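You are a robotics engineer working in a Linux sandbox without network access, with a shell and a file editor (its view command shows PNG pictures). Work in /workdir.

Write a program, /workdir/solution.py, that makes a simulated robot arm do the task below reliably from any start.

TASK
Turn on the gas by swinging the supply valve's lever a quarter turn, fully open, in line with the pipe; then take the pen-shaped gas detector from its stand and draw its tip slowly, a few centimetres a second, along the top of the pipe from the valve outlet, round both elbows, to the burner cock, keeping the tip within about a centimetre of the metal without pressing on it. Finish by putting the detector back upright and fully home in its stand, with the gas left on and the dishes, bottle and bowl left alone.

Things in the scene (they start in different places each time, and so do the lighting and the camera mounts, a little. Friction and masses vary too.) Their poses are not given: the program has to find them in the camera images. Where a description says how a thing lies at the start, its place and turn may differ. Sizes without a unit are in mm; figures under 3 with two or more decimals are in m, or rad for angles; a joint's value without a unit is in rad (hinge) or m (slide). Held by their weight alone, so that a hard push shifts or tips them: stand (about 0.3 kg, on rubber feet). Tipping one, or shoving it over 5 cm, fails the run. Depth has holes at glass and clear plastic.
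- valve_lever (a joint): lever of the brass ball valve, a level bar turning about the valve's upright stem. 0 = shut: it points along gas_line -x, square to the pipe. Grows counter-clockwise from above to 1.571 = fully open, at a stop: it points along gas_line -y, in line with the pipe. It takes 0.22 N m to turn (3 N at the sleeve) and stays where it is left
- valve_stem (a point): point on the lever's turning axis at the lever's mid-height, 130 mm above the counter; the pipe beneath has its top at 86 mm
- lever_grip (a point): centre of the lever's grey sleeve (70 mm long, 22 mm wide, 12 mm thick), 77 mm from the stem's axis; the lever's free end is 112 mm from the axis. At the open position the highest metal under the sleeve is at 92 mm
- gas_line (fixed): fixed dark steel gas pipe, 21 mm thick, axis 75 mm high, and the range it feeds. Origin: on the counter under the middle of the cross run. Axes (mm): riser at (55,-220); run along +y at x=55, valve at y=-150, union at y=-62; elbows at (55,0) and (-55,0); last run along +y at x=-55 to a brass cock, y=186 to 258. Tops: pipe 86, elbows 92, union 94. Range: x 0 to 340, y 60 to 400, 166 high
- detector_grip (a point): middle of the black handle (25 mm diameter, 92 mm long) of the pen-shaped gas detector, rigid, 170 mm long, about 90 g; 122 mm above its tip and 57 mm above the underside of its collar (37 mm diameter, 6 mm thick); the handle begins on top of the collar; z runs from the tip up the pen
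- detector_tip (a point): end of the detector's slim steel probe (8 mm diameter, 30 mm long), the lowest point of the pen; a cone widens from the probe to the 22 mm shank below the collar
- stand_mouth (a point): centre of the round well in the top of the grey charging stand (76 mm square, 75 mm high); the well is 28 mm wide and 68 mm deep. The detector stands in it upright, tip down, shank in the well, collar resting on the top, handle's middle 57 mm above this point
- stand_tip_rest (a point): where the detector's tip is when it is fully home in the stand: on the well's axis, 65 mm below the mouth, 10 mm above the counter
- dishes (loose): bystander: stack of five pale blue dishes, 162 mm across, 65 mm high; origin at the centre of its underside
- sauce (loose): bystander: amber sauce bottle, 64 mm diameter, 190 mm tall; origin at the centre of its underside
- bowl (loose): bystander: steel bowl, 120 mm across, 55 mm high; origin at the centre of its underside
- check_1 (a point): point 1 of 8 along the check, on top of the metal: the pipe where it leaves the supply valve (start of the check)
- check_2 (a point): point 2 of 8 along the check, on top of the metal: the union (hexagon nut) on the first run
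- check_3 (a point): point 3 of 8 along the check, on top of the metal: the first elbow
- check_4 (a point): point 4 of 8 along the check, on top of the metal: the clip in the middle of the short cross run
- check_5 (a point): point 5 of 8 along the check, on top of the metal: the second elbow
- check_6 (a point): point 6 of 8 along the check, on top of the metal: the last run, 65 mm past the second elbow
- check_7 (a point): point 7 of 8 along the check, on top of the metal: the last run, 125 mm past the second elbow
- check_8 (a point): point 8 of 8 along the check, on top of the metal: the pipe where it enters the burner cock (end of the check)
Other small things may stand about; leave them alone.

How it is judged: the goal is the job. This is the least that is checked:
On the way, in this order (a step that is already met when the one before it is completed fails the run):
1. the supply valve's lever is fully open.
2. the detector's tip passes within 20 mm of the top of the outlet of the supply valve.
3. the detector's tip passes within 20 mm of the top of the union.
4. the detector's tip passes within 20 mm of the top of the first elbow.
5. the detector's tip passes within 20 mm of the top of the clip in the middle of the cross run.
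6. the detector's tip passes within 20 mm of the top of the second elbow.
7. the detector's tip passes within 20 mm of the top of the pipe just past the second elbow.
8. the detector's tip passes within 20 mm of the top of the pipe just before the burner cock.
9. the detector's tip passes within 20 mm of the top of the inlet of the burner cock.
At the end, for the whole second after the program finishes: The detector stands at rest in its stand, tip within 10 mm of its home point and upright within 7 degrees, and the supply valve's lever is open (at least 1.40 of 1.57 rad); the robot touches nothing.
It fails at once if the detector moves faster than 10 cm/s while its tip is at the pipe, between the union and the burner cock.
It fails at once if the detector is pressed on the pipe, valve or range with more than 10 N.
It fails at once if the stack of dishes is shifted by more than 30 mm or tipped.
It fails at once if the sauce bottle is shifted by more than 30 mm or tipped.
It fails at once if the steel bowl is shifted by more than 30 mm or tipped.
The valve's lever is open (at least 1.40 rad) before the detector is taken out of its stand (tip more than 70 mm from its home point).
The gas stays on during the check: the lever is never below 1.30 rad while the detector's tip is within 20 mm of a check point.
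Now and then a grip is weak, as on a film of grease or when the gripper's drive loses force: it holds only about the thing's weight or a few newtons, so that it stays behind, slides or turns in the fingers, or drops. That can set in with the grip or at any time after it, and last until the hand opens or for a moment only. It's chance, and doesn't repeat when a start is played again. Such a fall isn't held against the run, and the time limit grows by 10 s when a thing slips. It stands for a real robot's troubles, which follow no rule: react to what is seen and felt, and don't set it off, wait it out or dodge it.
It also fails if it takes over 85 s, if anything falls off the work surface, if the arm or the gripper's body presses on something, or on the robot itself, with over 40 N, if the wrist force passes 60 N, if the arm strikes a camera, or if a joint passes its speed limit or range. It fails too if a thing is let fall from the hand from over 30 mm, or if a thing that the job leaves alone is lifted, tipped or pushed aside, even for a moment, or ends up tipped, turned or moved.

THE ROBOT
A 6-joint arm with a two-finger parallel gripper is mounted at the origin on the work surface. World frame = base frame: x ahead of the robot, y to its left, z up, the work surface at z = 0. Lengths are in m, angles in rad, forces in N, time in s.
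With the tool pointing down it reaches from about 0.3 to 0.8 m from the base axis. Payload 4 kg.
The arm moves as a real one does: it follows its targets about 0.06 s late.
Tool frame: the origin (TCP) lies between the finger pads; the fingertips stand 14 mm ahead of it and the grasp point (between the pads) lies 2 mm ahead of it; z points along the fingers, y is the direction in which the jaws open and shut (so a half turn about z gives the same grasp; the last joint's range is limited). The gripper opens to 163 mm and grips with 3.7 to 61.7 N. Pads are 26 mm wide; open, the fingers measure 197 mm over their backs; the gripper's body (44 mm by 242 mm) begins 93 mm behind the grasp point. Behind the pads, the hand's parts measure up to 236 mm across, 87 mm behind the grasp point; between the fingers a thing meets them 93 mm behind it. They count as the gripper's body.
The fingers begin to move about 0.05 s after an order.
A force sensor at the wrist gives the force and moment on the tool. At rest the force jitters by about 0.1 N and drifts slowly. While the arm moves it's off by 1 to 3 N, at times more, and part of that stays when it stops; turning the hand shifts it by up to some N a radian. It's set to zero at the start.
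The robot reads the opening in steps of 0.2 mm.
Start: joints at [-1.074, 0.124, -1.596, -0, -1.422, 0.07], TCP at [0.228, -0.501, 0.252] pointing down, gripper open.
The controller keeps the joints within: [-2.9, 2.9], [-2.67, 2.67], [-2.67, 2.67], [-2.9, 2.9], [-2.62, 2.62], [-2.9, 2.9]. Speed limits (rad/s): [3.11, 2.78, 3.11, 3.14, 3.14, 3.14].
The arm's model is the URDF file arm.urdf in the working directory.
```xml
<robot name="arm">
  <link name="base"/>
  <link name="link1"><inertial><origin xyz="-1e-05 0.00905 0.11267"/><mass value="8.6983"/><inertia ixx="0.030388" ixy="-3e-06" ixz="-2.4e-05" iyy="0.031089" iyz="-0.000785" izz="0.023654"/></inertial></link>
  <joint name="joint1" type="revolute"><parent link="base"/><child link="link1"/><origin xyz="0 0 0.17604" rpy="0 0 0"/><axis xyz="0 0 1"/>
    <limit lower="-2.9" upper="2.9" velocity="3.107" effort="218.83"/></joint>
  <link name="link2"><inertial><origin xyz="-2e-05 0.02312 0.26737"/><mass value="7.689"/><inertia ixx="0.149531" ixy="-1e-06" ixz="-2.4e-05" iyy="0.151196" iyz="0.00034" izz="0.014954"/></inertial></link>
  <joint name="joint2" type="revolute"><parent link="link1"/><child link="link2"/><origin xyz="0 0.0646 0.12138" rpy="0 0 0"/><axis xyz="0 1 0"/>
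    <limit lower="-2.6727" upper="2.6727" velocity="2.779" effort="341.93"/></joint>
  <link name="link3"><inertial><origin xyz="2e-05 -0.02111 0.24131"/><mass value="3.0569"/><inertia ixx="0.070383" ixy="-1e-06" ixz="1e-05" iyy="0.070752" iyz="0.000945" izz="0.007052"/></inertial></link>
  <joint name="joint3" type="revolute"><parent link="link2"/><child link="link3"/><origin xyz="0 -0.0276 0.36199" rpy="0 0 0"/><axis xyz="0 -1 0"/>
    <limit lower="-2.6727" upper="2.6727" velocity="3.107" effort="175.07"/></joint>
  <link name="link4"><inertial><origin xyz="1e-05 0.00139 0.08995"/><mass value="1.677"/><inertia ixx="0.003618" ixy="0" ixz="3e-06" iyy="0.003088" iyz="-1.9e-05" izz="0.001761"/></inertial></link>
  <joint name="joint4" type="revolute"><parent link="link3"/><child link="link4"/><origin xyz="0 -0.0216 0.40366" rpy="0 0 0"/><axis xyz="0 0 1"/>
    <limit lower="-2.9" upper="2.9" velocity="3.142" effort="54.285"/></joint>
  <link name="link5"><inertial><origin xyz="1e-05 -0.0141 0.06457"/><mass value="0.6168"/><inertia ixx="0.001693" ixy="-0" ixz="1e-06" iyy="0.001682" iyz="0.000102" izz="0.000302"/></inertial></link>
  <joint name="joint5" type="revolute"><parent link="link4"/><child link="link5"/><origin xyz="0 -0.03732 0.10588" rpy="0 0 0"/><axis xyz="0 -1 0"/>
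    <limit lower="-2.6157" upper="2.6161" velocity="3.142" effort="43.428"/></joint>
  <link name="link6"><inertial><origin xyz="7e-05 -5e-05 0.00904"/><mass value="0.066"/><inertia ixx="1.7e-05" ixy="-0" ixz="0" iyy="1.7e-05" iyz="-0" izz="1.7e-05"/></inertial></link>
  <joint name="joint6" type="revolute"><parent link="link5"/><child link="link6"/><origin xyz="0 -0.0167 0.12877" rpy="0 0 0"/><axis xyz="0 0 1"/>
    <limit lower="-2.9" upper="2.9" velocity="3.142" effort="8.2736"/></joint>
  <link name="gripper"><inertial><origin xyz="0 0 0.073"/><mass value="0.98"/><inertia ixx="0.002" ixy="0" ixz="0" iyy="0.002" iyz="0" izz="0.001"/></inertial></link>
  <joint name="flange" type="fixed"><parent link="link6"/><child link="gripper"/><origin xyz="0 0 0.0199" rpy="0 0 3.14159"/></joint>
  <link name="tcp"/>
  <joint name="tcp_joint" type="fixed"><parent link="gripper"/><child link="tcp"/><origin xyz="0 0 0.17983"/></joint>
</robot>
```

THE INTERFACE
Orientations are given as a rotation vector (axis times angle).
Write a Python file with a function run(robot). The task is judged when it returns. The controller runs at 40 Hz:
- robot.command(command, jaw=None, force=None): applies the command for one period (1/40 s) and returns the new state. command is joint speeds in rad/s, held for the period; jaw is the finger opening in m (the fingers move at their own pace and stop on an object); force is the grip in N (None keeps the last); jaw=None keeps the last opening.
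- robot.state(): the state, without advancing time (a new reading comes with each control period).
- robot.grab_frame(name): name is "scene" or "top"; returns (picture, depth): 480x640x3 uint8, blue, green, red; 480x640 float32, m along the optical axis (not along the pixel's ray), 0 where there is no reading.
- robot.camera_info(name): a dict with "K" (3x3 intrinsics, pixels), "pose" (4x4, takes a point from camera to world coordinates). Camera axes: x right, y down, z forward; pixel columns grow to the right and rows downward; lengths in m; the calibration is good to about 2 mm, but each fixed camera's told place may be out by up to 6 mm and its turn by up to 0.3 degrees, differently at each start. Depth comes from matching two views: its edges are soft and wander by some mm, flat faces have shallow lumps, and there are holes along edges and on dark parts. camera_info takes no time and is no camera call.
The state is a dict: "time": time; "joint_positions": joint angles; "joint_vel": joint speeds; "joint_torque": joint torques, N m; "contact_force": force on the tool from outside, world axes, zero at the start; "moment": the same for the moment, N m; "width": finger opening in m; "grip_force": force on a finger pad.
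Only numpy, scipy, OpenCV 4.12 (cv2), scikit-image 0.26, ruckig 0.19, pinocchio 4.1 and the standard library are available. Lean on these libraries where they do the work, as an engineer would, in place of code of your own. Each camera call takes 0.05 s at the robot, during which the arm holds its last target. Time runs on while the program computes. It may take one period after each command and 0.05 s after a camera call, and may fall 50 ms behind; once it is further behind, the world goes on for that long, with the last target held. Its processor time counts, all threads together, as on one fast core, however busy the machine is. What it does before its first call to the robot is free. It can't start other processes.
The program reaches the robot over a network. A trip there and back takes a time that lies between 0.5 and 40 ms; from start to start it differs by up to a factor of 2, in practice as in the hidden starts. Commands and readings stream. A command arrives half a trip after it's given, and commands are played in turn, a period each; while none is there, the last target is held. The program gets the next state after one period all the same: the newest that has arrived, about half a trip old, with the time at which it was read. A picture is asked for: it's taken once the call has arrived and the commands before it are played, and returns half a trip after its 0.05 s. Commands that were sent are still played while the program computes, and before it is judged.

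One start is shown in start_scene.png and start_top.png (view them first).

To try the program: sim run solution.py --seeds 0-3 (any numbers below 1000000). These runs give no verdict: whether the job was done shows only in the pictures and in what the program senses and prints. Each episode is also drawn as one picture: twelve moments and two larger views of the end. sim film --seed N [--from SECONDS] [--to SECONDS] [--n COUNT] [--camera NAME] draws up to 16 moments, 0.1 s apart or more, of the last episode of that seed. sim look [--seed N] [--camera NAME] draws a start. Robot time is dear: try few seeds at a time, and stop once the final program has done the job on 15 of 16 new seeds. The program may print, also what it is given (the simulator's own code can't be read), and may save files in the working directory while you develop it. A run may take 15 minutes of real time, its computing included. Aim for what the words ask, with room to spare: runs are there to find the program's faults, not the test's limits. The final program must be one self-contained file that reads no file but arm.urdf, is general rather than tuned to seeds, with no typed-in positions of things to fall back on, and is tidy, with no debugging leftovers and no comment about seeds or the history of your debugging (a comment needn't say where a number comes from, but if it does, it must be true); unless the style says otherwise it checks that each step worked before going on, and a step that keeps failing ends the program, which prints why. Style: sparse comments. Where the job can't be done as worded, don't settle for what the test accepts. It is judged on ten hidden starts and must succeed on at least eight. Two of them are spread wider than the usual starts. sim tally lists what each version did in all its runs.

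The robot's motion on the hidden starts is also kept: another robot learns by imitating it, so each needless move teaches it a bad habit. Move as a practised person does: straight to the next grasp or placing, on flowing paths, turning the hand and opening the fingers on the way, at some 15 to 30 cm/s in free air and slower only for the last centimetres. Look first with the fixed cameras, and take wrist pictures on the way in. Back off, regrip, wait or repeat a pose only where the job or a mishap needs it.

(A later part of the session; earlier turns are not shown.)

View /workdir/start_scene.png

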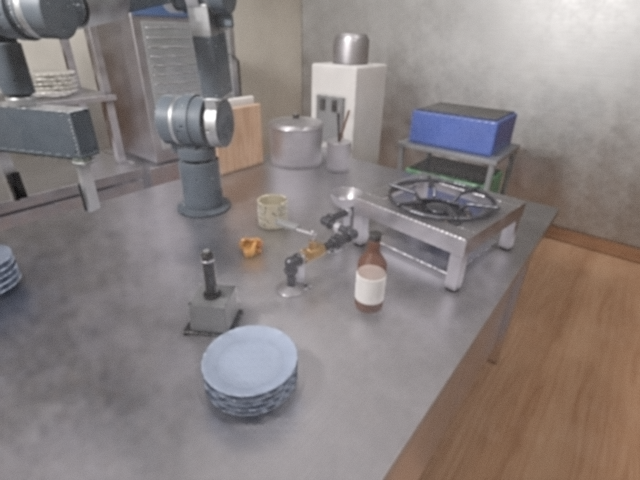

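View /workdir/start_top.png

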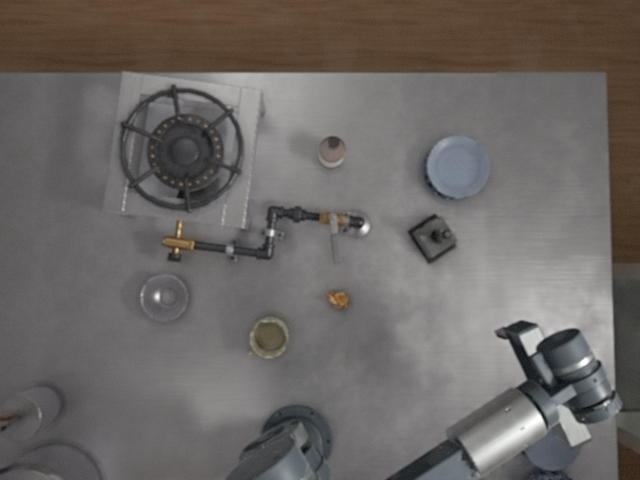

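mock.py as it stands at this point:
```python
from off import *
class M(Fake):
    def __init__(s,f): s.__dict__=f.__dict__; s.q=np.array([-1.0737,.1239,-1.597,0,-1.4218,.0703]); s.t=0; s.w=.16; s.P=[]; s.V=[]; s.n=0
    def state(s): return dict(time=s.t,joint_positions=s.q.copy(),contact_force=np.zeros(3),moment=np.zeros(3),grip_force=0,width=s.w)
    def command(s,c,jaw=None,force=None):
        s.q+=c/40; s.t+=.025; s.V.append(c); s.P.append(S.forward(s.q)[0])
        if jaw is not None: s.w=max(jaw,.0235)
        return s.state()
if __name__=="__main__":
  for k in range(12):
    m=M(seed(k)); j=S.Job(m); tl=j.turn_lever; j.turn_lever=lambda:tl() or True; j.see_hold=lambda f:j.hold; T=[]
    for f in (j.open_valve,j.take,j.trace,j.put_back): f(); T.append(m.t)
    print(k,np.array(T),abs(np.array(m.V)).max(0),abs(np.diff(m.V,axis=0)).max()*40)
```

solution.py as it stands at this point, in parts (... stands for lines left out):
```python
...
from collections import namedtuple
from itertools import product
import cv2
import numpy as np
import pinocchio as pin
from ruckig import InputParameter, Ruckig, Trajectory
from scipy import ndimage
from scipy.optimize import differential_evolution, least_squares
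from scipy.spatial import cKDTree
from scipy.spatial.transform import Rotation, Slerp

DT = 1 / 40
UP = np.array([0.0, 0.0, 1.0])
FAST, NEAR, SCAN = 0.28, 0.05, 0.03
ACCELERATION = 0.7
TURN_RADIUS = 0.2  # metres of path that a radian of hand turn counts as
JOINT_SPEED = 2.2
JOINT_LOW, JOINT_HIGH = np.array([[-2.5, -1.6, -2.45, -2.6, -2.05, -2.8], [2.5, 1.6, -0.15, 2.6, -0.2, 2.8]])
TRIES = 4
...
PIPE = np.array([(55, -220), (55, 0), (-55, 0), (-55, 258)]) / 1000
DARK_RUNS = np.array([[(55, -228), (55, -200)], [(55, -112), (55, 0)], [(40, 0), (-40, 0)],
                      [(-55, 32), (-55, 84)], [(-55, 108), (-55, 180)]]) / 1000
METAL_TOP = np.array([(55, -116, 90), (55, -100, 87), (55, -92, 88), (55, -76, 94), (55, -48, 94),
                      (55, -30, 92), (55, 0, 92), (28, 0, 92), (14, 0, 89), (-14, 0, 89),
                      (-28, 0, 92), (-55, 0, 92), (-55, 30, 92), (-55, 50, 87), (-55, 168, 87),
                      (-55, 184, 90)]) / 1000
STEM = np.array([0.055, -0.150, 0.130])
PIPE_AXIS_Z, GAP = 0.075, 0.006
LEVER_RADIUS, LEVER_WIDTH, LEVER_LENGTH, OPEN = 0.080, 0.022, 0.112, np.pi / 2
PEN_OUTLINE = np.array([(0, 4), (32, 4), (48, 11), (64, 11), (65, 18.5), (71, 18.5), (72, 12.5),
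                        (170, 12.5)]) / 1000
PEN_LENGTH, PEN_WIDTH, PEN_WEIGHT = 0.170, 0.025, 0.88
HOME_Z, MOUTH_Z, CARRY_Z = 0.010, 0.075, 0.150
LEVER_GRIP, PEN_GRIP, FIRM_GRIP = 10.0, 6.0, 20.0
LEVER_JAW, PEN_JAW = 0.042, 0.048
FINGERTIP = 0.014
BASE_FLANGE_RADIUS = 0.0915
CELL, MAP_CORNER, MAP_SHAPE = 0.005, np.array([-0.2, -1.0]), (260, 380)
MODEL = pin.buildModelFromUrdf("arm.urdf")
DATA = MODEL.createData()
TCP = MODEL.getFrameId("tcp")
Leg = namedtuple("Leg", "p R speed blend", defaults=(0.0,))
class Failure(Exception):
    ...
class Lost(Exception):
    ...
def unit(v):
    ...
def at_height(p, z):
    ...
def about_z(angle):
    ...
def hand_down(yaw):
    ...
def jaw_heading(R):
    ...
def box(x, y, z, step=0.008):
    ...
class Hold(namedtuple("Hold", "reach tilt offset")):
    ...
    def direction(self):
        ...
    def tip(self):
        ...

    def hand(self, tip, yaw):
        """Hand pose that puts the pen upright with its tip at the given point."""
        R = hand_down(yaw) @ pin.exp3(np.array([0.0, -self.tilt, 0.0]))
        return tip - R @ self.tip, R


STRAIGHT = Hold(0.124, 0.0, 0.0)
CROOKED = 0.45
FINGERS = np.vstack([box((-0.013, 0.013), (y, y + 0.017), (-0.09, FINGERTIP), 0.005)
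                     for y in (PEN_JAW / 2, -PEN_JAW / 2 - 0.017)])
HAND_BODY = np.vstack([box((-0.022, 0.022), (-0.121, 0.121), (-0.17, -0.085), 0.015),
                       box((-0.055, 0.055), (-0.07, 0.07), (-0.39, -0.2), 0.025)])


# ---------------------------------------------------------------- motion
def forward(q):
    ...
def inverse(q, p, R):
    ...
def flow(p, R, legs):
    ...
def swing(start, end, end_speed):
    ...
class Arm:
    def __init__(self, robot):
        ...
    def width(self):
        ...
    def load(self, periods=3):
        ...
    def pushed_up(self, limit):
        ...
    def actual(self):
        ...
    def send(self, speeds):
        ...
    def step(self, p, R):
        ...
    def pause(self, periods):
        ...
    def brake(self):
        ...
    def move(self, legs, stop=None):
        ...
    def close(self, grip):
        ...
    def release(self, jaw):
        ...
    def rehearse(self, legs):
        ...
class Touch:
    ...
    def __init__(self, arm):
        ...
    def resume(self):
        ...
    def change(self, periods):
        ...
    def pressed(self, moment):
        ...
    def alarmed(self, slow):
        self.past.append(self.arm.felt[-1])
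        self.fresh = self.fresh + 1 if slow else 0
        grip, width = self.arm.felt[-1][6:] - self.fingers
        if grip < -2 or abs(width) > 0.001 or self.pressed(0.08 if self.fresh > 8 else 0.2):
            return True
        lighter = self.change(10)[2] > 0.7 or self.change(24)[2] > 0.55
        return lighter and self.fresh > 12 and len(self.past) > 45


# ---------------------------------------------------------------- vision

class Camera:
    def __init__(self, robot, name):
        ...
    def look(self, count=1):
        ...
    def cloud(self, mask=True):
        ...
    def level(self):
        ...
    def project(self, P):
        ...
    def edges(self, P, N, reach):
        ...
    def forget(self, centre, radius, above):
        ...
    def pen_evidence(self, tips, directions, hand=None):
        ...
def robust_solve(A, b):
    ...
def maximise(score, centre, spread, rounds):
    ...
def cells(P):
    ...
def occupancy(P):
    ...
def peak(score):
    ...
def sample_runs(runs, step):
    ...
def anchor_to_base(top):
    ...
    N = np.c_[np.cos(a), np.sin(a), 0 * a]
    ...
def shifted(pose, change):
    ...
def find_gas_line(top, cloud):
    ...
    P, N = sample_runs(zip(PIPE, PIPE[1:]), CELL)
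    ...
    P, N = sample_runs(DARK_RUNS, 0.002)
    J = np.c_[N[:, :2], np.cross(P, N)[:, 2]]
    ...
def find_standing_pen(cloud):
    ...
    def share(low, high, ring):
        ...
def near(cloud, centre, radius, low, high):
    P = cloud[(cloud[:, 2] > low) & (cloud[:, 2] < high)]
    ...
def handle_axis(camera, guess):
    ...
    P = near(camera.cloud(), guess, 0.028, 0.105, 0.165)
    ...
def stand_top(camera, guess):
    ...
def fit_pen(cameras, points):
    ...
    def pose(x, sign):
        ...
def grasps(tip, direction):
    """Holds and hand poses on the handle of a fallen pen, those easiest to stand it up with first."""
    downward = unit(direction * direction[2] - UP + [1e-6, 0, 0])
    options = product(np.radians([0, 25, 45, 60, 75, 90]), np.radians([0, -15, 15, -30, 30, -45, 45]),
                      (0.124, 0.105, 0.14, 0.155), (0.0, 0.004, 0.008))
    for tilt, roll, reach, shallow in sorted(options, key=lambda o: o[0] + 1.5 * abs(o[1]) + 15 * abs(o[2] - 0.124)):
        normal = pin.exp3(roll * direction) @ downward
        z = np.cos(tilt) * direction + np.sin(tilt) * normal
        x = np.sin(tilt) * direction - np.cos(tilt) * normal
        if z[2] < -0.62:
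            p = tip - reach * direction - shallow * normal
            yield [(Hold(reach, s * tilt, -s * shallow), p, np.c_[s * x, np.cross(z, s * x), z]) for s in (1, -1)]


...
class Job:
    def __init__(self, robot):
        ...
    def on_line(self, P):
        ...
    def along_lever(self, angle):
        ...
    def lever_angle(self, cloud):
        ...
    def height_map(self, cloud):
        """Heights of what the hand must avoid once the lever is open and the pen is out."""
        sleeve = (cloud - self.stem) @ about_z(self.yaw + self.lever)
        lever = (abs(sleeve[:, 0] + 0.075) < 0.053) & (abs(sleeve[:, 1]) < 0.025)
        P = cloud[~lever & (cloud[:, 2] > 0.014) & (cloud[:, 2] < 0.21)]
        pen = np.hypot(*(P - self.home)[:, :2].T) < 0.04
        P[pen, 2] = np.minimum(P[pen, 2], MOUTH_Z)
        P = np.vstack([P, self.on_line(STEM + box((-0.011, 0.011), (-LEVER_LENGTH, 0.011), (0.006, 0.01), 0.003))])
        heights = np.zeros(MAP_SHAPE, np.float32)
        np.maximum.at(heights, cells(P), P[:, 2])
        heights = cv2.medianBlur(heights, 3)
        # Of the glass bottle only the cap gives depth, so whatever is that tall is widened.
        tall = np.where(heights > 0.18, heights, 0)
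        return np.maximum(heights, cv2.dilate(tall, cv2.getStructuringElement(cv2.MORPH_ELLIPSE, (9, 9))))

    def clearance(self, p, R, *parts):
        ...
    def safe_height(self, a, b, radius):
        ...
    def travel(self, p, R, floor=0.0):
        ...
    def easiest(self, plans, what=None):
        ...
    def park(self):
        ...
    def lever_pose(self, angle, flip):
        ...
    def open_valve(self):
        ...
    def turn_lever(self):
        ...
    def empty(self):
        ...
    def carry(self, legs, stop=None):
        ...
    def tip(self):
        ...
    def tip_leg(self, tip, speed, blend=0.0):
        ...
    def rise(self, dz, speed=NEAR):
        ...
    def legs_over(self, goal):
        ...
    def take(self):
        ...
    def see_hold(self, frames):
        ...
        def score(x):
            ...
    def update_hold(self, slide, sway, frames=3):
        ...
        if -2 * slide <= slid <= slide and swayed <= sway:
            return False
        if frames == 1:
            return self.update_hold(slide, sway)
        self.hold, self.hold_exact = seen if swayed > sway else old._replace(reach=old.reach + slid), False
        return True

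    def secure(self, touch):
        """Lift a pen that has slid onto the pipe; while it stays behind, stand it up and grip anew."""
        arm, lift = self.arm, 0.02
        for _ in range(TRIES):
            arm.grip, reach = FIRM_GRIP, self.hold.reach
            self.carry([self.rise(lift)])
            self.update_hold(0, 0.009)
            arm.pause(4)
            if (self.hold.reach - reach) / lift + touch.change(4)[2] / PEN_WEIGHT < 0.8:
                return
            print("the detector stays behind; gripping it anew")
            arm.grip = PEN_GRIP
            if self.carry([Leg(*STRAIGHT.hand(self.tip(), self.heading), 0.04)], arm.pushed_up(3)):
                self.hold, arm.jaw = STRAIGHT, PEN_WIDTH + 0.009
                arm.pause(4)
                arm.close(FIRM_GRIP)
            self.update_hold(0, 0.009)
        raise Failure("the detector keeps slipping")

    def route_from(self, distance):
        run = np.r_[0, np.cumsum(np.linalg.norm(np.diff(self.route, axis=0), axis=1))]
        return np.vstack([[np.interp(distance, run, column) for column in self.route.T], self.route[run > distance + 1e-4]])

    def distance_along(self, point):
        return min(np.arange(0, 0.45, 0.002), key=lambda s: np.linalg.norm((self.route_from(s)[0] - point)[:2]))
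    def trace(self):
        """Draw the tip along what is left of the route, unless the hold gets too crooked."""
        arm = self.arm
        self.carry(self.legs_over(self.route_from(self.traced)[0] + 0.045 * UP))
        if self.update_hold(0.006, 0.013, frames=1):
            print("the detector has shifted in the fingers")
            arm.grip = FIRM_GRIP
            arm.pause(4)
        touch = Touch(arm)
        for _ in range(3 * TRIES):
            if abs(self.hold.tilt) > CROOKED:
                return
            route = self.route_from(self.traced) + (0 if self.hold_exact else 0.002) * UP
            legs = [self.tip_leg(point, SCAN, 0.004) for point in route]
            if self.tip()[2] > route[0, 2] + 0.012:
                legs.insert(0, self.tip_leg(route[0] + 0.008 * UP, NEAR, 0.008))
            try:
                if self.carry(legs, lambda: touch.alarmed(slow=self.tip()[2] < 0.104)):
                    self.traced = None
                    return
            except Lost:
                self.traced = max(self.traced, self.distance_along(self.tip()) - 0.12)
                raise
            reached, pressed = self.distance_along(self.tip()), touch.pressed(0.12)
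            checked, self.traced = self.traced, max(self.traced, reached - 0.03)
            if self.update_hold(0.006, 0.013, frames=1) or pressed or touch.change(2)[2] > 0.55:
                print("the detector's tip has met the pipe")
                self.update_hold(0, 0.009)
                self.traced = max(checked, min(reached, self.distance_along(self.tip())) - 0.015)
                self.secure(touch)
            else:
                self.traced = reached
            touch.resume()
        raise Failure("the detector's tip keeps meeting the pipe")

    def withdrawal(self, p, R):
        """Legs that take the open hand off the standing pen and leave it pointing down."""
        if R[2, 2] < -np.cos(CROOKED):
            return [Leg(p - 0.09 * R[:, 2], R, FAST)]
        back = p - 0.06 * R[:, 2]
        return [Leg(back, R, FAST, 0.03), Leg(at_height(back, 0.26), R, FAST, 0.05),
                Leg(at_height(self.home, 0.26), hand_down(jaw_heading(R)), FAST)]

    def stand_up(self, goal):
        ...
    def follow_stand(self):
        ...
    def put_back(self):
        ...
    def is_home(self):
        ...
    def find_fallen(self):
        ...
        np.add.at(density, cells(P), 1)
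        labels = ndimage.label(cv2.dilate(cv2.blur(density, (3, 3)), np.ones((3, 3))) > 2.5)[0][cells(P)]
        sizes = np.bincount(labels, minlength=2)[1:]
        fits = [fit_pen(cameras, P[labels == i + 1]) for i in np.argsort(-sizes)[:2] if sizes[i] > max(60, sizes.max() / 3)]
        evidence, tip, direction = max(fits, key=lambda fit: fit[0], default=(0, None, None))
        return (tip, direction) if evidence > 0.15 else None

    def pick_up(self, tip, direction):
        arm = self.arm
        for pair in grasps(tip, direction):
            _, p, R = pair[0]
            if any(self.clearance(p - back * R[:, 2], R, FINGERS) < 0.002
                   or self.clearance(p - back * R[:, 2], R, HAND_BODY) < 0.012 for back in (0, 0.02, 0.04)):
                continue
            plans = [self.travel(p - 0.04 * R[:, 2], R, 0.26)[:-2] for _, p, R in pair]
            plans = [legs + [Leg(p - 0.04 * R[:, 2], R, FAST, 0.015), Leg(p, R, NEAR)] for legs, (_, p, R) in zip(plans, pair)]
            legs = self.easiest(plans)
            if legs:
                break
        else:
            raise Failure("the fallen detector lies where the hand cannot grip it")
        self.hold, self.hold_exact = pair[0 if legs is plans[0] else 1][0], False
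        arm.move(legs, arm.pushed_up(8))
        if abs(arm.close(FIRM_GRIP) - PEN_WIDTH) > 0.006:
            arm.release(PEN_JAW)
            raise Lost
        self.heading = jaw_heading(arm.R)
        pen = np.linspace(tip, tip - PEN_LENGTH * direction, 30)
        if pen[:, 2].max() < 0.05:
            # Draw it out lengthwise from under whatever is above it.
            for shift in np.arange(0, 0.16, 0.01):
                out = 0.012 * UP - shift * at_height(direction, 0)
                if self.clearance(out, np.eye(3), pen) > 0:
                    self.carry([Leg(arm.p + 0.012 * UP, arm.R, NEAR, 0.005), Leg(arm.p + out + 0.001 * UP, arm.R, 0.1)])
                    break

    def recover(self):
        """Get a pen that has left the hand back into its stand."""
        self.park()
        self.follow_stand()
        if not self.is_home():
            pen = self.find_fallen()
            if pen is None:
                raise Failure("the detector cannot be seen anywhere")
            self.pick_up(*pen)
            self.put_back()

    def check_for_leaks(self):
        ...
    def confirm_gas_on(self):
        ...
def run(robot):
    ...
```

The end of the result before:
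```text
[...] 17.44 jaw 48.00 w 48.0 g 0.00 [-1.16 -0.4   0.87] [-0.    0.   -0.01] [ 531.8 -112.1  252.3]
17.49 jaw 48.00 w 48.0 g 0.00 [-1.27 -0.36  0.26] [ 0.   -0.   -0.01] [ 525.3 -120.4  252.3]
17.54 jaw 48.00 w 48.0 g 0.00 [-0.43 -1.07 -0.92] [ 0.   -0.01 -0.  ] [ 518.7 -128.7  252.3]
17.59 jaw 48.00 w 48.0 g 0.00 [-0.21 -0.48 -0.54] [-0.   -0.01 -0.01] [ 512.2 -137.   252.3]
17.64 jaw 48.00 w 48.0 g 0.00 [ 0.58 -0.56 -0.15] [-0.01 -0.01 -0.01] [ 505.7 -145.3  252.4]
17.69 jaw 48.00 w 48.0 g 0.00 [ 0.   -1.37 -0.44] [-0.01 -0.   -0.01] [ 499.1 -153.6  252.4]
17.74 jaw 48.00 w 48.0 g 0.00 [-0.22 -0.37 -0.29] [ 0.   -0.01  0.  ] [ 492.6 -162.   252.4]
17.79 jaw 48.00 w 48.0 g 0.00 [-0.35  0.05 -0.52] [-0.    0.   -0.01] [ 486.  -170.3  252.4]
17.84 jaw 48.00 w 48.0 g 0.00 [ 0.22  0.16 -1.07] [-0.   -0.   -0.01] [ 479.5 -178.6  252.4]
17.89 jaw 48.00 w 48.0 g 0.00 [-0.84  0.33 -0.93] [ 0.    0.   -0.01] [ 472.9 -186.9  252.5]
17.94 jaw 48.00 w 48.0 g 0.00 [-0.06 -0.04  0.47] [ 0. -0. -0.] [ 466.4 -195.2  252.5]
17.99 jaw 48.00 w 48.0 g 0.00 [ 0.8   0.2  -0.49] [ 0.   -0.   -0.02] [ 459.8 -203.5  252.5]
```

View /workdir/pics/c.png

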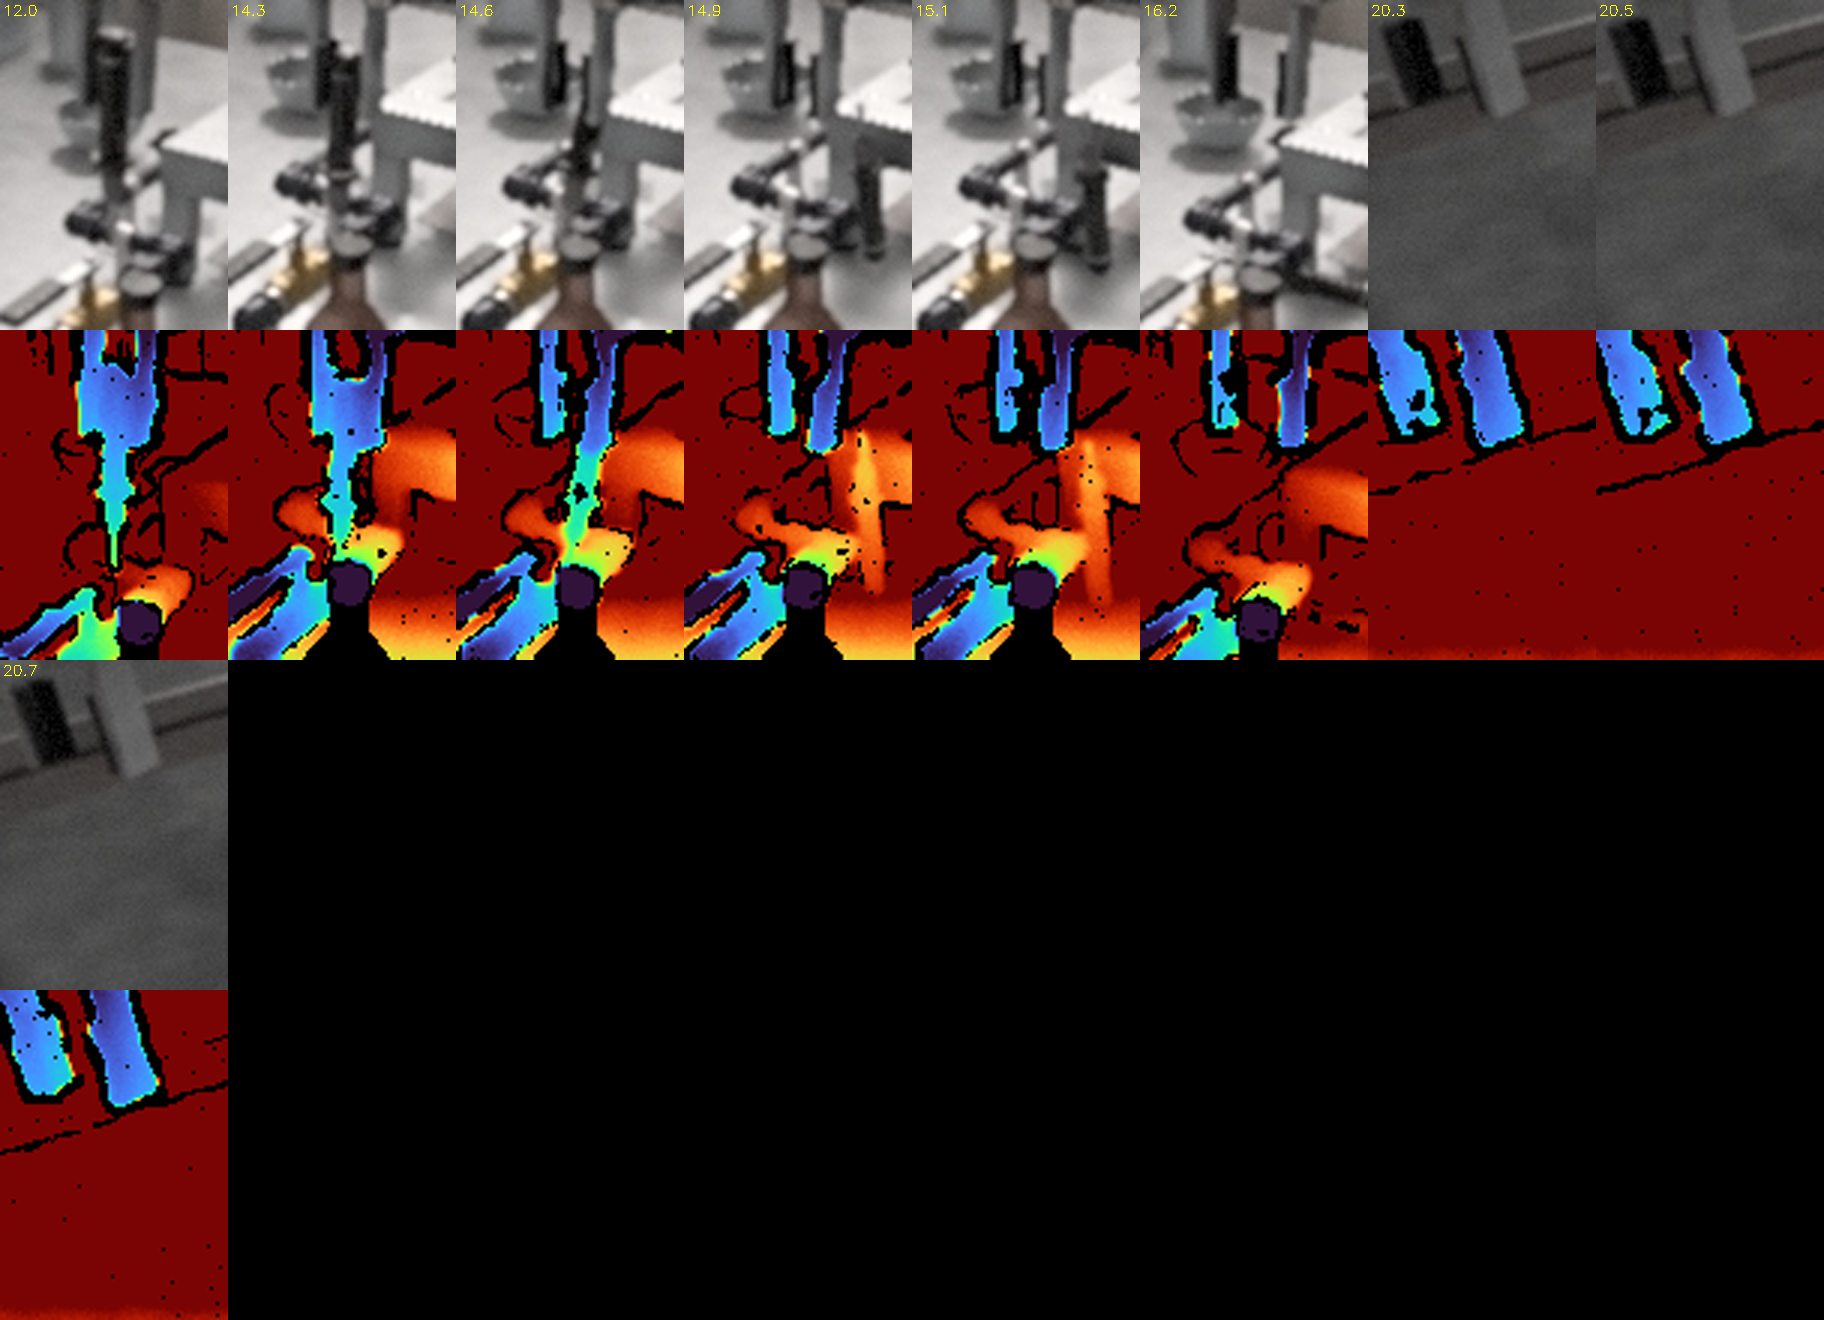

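```bash
cd /workdir; python - <<'E'
s=open("solution.py").read()
def rep(a,b):
    global s
    assert s.count(a)==1,(s.count(a),a); s=s.replace(a,b)
def cut(a,b,new):
    global s
    i=s.index(a); j=s.index(b,i) if b else len(s); s=s[:i]+new+s[j:]
rep('''        return lighter and self.fresh > 12 and len(self.past) > 45
''','''        return lighter and self.fresh > 12 and len(self.past) > 45

    def unweighted_for(self):
        """Time since the pen's weight left the hand."""
        gains = [n * (self.change(n)[2] - PEN_WEIGHT / 2) for n in range(1, 30)]
        return (np.argmax(gains) + 1) * DT
''')
cut("    def secure(self","    def route_from",'''    def secure(self, landed, touch):
        """Lift a pen that has slid onto the pipe; while it stays behind, grip it anew where it stands."""
        arm, lift = self.arm, 0.02
        goal, reach = arm.p + at_height(landed - self.tip(), lift), self.hold.reach
        for _ in range(TRIES):
            self.carry([Leg(goal, arm.R, NEAR)])
            self.update_hold(0, 0.013)
            arm.pause(4)
            if (self.hold.reach - reach) / lift + touch.change(4)[2] / PEN_WEIGHT < 0.85:
                return
            print("the detector stays behind; gripping it anew")
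            arm.grip = PEN_GRIP
            if self.carry([Leg(*LOW.hand(self.tip(), self.heading), NEAR)], arm.pushed_up(3)):
                arm.pause(3)
                self.hold, arm.jaw, arm.grip = LOW, PEN_WIDTH + 0.009, FIRM_GRIP
                arm.pause(3)
                arm.close(FIRM_GRIP)
            goal, reach = arm.p + lift * UP, self.hold.reach
        raise Failure("the detector keeps slipping")

''')
cut("        touch = Touch(arm)","    def withdrawal",'''        touch, margin = Touch(arm), 0 if self.hold_exact else 0.002
        for _ in range(3 * TRIES):
            if abs(self.hold.tilt) > CROOKED:
                return
            route, begun = self.route_from(self.traced) + margin * UP, self.traced
            legs = [self.tip_leg(point, SCAN, 0.004) for point in route]
            if self.tip()[2] > route[0, 2] + 0.012:
                legs.insert(0, self.tip_leg(route[0] + 0.008 * UP, NEAR, 0.008))
            try:
                if self.carry(legs, lambda: touch.alarmed(slow=self.tip()[2] < route[:, 2].max() + 0.003)):
                    self.traced = None
                    return
            except Lost:
                self.traced = max(begun, self.distance_along(self.tip()) - 0.12)
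                raise
            reached, hold = self.distance_along(self.tip()), self.hold
            self.traced = max(begun, reached - SCAN * (touch.unweighted_for() + LAG))
            if touch.pressed(0.12) or self.update_hold(0.006, 0.013, frames=1) or touch.change(2)[2] > 0.6:
                print("the detector's tip has met the pipe")
                self.hold, arm.grip = hold._replace(reach=hold.reach + GAP + margin), FIRM_GRIP
                self.secure(self.route_from(self.traced)[0], touch)
                self.traced, margin = max(begun, self.traced - 0.005), min(margin + 0.002, 0.005)
            else:
                self.traced = reached
            touch.resume()
        raise Failure("the detector's tip keeps meeting the pipe")

''')
rep("STRAIGHT = Hold(0.124, 0.0, 0.0)\n","STRAIGHT, LOW = Hold(0.124, 0.0, 0.0), Hold(0.105, 0.0, 0.0)\n")
rep("DT = 1 / 40\n","DT, LAG = 1 / 40, 0.1\n")
cut("FINGERS = np.vstack","HAND_BODY",'''FINGERS = {jaw: np.vstack([box((-0.013, 0.013), (y, y + 0.017), (-0.09, FINGERTIP), 0.005)
                           for y in (jaw / 2, -jaw / 2 - 0.017)]) for jaw in (PEN_JAW, 0.036)}
''')
rep('''        heights = cv2.medianBlur(heights, 3)
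''','''        heights = cv2.medianBlur(heights, 3)
        heights[heights < 0.6 * cv2.dilate(heights, np.ones((3, 3)))] = 0
''')
rep("(0.124, 0.105, 0.14, 0.155), (0.0, 0.004, 0.008))","(0.124, 0.105, 0.09, 0.14, 0.16), (0.002, 0.006, 0.009))")
cut("    def pick_up","    def recover",'''    def plan_pick(self, tip, direction):
        for (jaw, fingers), pair in product(FINGERS.items(), list(grasps(tip, direction))):
            _, p, R = pair[0]
            if all(self.clearance(p - back * R[:, 2], R, fingers) > 0.001
                   and self.clearance(p - back * R[:, 2], R, HAND_BODY) > 0.009 for back in (0, 0.02, 0.04)):
                plans = [self.travel(p - 0.04 * R[:, 2], R, 0.26)[:-2]
                         + [Leg(p - 0.04 * R[:, 2], R, FAST, 0.015), Leg(p, R, NEAR)] for _, p, R in pair]
                legs = self.easiest(plans)
                if legs:
                    return jaw, pair[0 if legs is plans[0] else 1][0], legs
        raise Failure("the fallen detector lies where the hand cannot grip it")

    def pick_up(self, tip, direction):
        arm = self.arm
        arm.jaw, self.hold, legs = self.plan_pick(tip, direction)
        arm.move(legs, arm.pushed_up(8))
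        if not PEN_WIDTH - 0.006 < arm.close(FIRM_GRIP) < PEN_WIDTH + 0.006:
            arm.release(legs and PEN_WIDTH + 0.016)
            raise Lost
        self.heading, self.hold_exact = jaw_heading(arm.R), False
        pen = np.linspace(tip, tip - PEN_LENGTH * direction, 30)
        if pen[:, 2].max() < 0.05:
            # Draw it out lengthwise from under whatever is above it.
            for shift in np.arange(0, 0.16, 0.01):
                out = 0.012 * UP - shift * at_height(direction, 0)
                if shift and self.clearance(arm.p + out, arm.R, FINGERS[0.036], HAND_BODY) < 0:
                    break
                if self.clearance(out, np.eye(3), pen) > 0:
                    if shift:
                        self.carry([Leg(arm.p + 0.012 * UP, arm.R, NEAR, 0.005), Leg(arm.p + out, arm.R, 0.1)])
                    break

'''.replace("legs and PEN_WIDTH","PEN_WIDTH").replace("not PEN_WIDTH - 0.006 < arm.close(FIRM_GRIP) < PEN_WIDTH + 0.006","abs(arm.close(FIRM_GRIP) - PEN_WIDTH) > 0.006"))
open("solution.py","w").write(s)
E
cat > mock2.py <<'E'
from mock import *
import sys
rng=np.random.default_rng(0); out={}
def trial(k,tip,d):
    m=M(seed(k)) if k not in out else None
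    if m: out[k]=(m,S.Job(m))
    m,j=out[k]; m.q=np.array([-1.0737,.1239,-1.597,0,-1.4218,.0703]); m.t=0; j.arm=S.Arm(m); j.see_hold=lambda f:j.hold; j.traced=0.
    t=time.process_time(); st="pick"
    try:
        j.pick_up(tip,d); h=j.hold; t1=time.process_time()-t
        err=np.linalg.norm(j.tip()[:2]-tip[:2]); st="put"
        j.put_back(); tp=m.t; st="take"; j.take(); st="trace"; j.trace(); j.put_back()
        return "ok hold %s err %.3f cpu %.1f t %.1f"%(np.array(h),err,t1,tp)
    except S.Failure as e: return st+" "+str(e)+" %.1f"%(time.process_time()-t)
print(trial(7,np.array([.438,-.15,.018]),S.unit(np.array([-.305,-.951,.042]))))
for i in range(30):
    k=i%6
    if k not in out: m=M(seed(k)); out[k]=(m,S.Job(m))
    j=out[k][1]
    while True:
        f=rng.random(); c=j.home*f+(1-f)*j.route[rng.integers(16)]+rng.normal(0,.08,3); a=rng.uniform(0,6.28); d=S.unit(np.array([np.cos(a),np.sin(a),.06])); c[2]=.016
        tip=c+.1*d; pen=np.linspace(tip,tip-.17*d,20)
        if (j.heights[S.cells(pen)]>0).mean()<.2: break
    print(k,c.round(2),round(a,1),trial(k,tip,d))
E
python mock2.py
```

```text
ok hold [ 0.105  -1.5708  0.002 ] err 0.000 cpu 0.4 t 13.2
0 [ 0.51 -0.18  0.02] 5.7 put the arm cannot reach the stand with the detector upright 0.8
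1 [ 0.68 -0.22  0.02] 5.1 pick the fallen detector lies where the hand cannot grip it 0.3
2 [ 0.53 -0.03  0.02] 0.8 ok hold [ 0.124  -0.7854  0.006 ] err 0.000 cpu 0.3 t 11.8
3 [ 0.62 -0.23  0.02] 6.2 ok hold [ 0.124   0.7854 -0.006 ] err 0.000 cpu 0.3 t 11.5
4 [ 0.46 -0.3   0.02] 5.9 ok hold [ 0.09    1.5708 -0.002 ] err 0.000 cpu 0.3 t 12.1
5 [ 0.48 -0.03  0.02] 2.1 ok hold [ 0.124  -1.0472  0.006 ] err 0.000 cpu 0.3 t 12.0
0 [0.62 0.03 0.02] 5.2 pick the fallen detector lies where the hand cannot grip it 0.1
1 [ 0.47 -0.21  0.02] 2.1 ok hold [ 0.124  -1.0472  0.006 ] err 0.000 cpu 0.1 t 10.8
2 [ 0.75 -0.06  0.02] 4.2 ok hold [ 0.124 -1.309  0.006] err 0.000 cpu 0.1 t 14.0
3 [ 0.57 -0.14  0.02] 5.8 ok hold [ 0.124   1.0472 -0.006 ] err 0.000 cpu 0.1 t 12.0
4 [0.44 0.08 0.02] 6.0 ok hold [ 0.124   1.5708 -0.002 ] err 0.020 cpu 0.2 t 14.0
5 [ 0.38 -0.27  0.02] 4.6 ok hold [ 0.124  -0.7854  0.006 ] err 0.000 cpu 0.1 t 11.6
0 [ 0.41 -0.17  0.02] 6.0 ok hold [ 0.124   1.5708 -0.002 ] err 0.010 cpu 0.3 t 12.8
1 [ 0.52 -0.26  0.02] 0.2 ok hold [ 0.124   0.7854 -0.006 ] err 0.000 cpu 0.1 t 10.9
2 [ 0.49 -0.21  0.02] 0.4 ok hold [ 0.124  1.309 -0.006] err 0.000 cpu 0.1 t 11.3
3 [ 0.6  -0.28  0.02] 6.1 ok hold [ 0.14    0.7854 -0.009 ] err 0.030 cpu 0.1 t 11.8
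4 [ 0.34 -0.21  0.02] 0.8 ok hold [ 0.124  -0.7854  0.009 ] err 0.000 cpu 0.1 t 11.4
5 [ 0.64 -0.2   0.02] 3.5 pick the fallen detector lies where the hand cannot grip it 0.1
0 [ 0.61 -0.07  0.02] 2.3 pick the fallen detector lies where the hand cannot grip it 0.1
1 [ 0.42 -0.02  0.02] 2.6 ok hold [ 0.124  -1.0472  0.006 ] err 0.000 cpu 0.1 t 11.8
2 [ 0.66 -0.18  0.02] 4.4 pick the fallen detector lies where the hand cannot grip it 0.1
3 [ 0.4  -0.36  0.02] 2.7 ok hold [ 0.124 -1.309  0.006] err 0.000 cpu 0.1 t 10.8
4 [ 0.54 -0.27  0.02] 1.7 ok hold [ 0.16   -1.0472  0.009 ] err 0.000 cpu 0.1 t 11.2
5 [ 0.54 -0.56  0.02] 4.2 ok hold [ 0.124  -0.7854  0.006 ] err 0.000 cpu 0.1 t 11.2
0 [ 0.48 -0.23  0.02] 3.5 pick the fallen detector lies where the hand cannot grip it 0.1
1 [ 0.59 -0.18  0.02] 6.2 ok hold [ 0.124   0.7854 -0.006 ] err 0.000 cpu 0.1 t 12.1
2 [ 0.52 -0.21  0.02] 3.7 ok hold [ 0.124  -1.5708  0.002 ] err 0.000 cpu 0.1 t 12.2
3 [ 0.56 -0.09  0.02] 3.8 pick the fallen detector lies where the hand cannot grip it 0.1
4 [ 0.47 -0.38  0.02] 0.4 ok hold [ 0.09   1.309 -0.002] err 0.000 cpu 0.1 t 11.4
5 [ 0.52 -0.16  0.02] 5.7 ok hold [ 0.124  1.309 -0.006] err 0.000 cpu 0.2 t 11.9
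```

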